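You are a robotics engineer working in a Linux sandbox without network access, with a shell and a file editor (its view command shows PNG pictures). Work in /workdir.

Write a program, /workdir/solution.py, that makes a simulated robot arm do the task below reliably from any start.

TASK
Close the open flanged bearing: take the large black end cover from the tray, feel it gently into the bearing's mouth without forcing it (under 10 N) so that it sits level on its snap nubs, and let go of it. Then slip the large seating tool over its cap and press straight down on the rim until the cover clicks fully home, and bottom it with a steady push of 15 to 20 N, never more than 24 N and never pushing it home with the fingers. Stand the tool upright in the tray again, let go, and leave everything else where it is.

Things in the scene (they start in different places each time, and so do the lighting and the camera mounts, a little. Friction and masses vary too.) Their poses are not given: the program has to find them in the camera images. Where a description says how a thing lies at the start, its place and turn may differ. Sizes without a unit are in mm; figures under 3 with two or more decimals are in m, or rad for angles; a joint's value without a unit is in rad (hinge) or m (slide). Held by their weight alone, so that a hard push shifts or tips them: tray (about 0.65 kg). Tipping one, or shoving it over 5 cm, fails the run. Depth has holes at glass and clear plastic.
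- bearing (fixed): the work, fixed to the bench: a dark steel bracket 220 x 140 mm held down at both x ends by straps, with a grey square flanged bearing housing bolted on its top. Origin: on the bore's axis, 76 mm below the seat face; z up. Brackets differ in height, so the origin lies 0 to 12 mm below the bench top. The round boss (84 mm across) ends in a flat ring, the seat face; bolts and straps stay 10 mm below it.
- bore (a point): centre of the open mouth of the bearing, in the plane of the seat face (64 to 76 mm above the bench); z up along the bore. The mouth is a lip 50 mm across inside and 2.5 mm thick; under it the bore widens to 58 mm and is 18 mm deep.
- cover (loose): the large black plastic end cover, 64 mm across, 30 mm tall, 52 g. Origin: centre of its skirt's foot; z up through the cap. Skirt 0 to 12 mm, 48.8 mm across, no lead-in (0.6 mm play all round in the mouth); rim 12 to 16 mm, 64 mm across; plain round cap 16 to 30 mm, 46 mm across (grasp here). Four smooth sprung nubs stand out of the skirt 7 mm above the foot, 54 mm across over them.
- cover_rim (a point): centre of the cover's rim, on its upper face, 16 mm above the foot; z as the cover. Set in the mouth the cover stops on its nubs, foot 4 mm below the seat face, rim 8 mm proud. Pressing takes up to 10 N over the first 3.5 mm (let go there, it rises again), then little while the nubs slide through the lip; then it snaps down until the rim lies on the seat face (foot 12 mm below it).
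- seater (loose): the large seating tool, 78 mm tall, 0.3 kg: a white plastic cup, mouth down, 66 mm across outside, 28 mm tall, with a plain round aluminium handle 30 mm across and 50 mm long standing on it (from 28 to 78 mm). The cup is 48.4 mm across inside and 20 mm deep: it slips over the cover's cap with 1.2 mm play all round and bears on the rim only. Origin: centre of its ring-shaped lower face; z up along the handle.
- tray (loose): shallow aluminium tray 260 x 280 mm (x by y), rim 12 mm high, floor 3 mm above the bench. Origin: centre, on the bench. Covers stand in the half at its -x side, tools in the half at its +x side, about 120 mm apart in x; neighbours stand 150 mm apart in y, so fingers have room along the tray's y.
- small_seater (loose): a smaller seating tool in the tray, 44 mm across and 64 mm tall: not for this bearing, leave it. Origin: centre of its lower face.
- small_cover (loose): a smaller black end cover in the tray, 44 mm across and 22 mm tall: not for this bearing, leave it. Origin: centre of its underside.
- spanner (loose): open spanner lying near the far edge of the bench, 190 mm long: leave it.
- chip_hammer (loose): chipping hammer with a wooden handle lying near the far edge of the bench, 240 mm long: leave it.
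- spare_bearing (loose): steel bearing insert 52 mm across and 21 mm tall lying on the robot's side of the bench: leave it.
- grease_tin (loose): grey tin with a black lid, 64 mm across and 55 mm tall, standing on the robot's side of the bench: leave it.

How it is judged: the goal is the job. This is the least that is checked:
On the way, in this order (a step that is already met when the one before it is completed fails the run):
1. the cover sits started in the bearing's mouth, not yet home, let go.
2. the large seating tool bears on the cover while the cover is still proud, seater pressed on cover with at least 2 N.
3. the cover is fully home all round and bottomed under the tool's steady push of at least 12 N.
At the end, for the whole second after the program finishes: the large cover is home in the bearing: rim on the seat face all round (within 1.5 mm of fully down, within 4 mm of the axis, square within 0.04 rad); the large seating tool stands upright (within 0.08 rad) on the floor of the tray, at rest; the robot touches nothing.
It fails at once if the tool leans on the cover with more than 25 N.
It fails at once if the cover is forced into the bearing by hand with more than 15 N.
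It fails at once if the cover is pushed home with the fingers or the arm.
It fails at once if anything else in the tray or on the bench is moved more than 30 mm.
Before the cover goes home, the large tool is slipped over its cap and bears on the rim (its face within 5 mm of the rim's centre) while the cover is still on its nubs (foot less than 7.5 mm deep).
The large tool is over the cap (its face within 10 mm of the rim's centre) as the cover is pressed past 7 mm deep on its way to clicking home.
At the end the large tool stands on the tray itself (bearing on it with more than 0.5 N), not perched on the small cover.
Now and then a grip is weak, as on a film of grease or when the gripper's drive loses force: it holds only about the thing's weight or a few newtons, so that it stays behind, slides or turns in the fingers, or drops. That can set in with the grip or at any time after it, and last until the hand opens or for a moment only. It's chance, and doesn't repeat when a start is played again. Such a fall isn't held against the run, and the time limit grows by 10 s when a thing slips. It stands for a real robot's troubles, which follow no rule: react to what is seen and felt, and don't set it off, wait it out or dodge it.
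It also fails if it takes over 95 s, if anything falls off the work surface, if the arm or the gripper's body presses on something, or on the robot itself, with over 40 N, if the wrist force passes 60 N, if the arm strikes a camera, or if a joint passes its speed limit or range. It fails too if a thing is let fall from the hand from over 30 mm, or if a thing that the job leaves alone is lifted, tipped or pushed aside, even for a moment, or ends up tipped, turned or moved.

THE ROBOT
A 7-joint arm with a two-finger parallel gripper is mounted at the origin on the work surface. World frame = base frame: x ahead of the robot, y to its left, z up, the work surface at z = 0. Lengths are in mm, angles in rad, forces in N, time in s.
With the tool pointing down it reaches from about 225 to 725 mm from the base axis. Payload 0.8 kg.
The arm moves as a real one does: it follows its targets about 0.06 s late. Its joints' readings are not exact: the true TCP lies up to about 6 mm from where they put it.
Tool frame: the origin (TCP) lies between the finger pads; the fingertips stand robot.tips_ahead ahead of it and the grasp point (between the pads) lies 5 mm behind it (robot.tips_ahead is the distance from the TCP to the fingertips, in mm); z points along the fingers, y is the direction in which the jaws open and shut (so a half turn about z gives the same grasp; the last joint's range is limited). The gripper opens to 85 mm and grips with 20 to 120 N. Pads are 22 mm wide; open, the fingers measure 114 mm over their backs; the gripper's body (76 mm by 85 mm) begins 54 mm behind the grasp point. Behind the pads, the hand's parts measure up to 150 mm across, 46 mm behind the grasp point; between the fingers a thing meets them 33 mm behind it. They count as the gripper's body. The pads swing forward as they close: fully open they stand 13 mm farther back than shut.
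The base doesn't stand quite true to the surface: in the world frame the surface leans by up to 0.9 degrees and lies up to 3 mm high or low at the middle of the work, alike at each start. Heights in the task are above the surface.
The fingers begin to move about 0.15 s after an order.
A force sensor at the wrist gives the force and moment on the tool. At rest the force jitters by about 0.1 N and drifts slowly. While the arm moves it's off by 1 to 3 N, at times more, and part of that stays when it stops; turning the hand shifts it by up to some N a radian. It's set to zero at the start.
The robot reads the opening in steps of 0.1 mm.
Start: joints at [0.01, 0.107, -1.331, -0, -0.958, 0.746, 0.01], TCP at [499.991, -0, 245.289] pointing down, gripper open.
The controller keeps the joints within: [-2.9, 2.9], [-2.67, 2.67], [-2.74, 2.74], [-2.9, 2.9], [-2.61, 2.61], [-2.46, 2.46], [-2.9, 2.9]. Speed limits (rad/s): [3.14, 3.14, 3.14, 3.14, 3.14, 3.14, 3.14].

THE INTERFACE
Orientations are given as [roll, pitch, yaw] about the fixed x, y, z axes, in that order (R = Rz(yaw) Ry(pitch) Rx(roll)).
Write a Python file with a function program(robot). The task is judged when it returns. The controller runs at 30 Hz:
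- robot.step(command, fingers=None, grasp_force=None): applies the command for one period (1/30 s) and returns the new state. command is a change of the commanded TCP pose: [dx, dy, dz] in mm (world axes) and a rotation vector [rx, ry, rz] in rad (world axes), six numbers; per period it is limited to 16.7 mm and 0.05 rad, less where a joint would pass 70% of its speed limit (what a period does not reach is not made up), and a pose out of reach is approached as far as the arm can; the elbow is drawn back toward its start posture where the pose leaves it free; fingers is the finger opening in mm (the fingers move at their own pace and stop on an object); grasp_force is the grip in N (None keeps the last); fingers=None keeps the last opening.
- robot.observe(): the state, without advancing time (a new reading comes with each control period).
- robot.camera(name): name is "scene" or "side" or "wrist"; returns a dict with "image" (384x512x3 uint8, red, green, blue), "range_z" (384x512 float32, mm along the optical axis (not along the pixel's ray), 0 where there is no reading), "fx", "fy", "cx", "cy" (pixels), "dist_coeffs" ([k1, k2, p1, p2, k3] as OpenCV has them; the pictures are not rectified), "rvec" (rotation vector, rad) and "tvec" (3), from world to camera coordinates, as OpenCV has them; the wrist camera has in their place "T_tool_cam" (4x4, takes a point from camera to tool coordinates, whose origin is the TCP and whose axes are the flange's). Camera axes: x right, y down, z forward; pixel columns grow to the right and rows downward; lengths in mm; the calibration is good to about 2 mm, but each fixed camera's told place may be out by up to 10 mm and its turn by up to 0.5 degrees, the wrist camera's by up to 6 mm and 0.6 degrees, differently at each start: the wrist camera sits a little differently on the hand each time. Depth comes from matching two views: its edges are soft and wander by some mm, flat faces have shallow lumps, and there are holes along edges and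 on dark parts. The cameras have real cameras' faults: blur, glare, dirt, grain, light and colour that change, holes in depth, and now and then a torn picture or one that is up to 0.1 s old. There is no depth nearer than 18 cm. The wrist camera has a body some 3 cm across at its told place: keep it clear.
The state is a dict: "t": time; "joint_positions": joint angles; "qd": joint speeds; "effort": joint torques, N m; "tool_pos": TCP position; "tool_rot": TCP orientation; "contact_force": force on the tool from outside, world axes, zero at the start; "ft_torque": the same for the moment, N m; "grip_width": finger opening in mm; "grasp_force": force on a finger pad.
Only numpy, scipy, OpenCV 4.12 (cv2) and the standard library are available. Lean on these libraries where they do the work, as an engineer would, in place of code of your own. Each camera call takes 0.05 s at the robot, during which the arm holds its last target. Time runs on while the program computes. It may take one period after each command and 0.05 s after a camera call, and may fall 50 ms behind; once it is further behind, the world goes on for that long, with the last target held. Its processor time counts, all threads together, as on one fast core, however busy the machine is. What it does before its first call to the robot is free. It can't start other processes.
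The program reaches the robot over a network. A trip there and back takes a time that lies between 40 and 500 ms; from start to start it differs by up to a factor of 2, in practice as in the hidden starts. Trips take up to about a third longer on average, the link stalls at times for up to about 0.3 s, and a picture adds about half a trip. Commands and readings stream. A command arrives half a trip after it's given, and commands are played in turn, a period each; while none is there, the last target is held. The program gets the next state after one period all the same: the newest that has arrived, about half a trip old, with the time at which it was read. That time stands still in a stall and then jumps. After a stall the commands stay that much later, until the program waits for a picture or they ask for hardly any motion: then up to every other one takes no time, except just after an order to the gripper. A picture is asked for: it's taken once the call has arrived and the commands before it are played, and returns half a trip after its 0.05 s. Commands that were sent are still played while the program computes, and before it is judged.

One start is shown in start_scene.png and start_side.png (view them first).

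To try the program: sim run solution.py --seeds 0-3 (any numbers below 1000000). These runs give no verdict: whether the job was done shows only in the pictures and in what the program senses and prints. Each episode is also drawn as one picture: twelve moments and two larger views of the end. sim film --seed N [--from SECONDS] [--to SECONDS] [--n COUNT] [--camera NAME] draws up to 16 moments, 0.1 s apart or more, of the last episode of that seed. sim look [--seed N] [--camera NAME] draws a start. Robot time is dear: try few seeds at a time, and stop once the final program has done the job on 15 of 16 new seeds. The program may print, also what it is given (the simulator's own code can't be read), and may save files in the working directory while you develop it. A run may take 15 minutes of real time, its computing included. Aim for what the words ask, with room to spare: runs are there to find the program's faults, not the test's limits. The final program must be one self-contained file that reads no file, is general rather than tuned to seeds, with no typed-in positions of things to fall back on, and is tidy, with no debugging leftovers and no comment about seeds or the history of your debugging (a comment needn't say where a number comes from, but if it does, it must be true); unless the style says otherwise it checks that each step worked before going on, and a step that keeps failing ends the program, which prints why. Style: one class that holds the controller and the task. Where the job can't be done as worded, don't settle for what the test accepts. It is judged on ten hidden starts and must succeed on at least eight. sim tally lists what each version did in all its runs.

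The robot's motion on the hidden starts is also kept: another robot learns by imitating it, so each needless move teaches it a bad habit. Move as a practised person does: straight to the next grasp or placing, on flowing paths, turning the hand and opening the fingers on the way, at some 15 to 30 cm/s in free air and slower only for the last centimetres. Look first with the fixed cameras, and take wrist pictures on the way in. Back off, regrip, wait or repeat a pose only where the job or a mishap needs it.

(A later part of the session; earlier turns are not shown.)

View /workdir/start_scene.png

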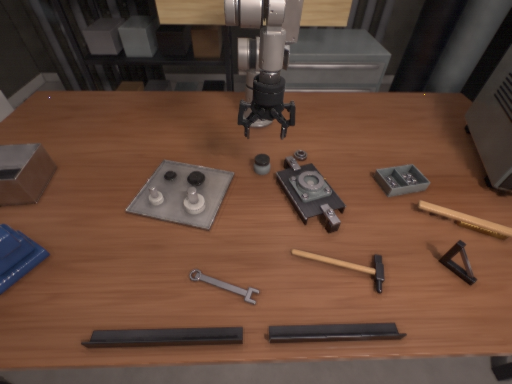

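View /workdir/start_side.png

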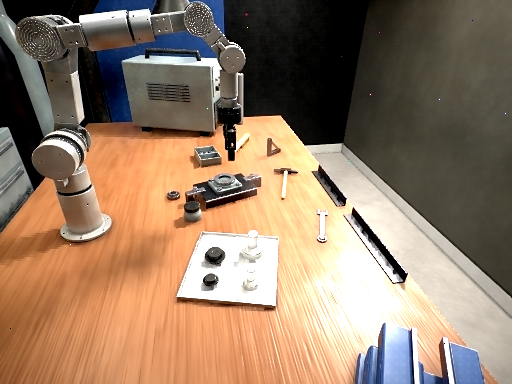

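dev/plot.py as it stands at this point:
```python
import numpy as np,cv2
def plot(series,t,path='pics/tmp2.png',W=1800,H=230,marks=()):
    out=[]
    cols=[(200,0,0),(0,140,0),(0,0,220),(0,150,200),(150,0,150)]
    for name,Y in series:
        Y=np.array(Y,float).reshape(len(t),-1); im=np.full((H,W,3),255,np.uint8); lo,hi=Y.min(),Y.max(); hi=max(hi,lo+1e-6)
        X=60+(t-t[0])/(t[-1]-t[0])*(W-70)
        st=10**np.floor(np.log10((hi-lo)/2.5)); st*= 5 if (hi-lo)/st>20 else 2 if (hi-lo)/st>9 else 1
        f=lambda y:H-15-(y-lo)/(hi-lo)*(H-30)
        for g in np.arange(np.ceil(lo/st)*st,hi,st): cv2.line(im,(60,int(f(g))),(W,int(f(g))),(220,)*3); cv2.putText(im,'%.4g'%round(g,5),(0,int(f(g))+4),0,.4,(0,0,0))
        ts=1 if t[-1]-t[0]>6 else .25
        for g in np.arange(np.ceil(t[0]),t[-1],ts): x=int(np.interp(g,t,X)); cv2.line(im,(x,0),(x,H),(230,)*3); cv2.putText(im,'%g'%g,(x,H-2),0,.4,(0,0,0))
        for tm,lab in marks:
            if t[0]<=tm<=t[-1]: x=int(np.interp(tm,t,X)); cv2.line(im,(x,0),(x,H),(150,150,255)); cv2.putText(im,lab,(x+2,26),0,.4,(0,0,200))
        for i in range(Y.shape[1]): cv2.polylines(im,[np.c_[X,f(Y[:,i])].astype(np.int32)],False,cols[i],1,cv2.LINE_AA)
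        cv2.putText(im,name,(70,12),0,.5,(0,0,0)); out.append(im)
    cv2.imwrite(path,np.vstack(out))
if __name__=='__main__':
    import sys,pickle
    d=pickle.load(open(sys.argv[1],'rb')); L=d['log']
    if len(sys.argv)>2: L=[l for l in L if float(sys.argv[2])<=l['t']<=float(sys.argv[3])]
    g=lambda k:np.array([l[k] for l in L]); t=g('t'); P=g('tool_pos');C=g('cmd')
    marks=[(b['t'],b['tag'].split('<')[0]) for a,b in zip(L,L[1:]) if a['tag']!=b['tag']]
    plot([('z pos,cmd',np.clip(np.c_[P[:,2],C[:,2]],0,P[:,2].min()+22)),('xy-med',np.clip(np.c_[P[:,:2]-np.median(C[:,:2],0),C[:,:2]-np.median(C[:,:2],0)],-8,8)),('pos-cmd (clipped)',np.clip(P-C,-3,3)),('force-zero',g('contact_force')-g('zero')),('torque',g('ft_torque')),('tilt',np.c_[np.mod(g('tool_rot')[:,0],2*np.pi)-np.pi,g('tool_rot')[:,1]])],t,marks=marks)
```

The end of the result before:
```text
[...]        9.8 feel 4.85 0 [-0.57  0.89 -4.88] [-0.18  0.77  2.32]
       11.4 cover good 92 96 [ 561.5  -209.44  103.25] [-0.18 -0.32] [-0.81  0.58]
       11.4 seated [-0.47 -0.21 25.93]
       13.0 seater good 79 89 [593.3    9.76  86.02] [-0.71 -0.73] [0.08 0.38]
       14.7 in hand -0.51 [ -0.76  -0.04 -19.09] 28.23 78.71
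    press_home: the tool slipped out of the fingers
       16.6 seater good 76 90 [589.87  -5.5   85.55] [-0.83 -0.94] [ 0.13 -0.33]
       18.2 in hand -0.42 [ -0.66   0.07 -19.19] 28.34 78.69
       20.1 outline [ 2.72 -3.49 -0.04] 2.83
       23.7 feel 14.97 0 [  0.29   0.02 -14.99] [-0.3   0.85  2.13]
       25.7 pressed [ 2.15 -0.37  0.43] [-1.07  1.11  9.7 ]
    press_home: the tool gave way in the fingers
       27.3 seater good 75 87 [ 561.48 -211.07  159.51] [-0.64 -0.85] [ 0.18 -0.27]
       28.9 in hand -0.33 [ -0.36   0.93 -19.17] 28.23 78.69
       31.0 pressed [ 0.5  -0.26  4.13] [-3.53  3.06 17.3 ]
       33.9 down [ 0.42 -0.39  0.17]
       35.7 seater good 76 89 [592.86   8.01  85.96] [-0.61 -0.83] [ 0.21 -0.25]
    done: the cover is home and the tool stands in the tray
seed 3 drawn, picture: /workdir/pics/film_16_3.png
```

```bash
cd /workdir; python3 - <<'EOF'
s=open('dev/plot.py').read()
s=s.replace("('torque',g('ft_torque'))","('grip',np.c_[g('grip_width'),g('grasp_force')])").replace("P[:,2].min()+22","P[:,2].min()+(float(sys.argv[4]) if len(sys.argv)>4 else 22)").replace(",-8,8))",",-30,30))")
open('dev/plot.py','w').write(s)
EOF
python3 dev/plot.py dev/data/run3.pkl 14.2 16.5 200; cp pics/tmp2.png pics/tmp3.png; python3 dev/plot.py dev/data/run3.pkl 22 31.5 25; sim film --seed 3 --from 14.7 --to 16.2 --n 12 --camera side
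```

View /workdir/pics/tmp3.png

View /workdir/pics/tmp2.png

```text
picture: /workdir/pics/part_0_3.png
```

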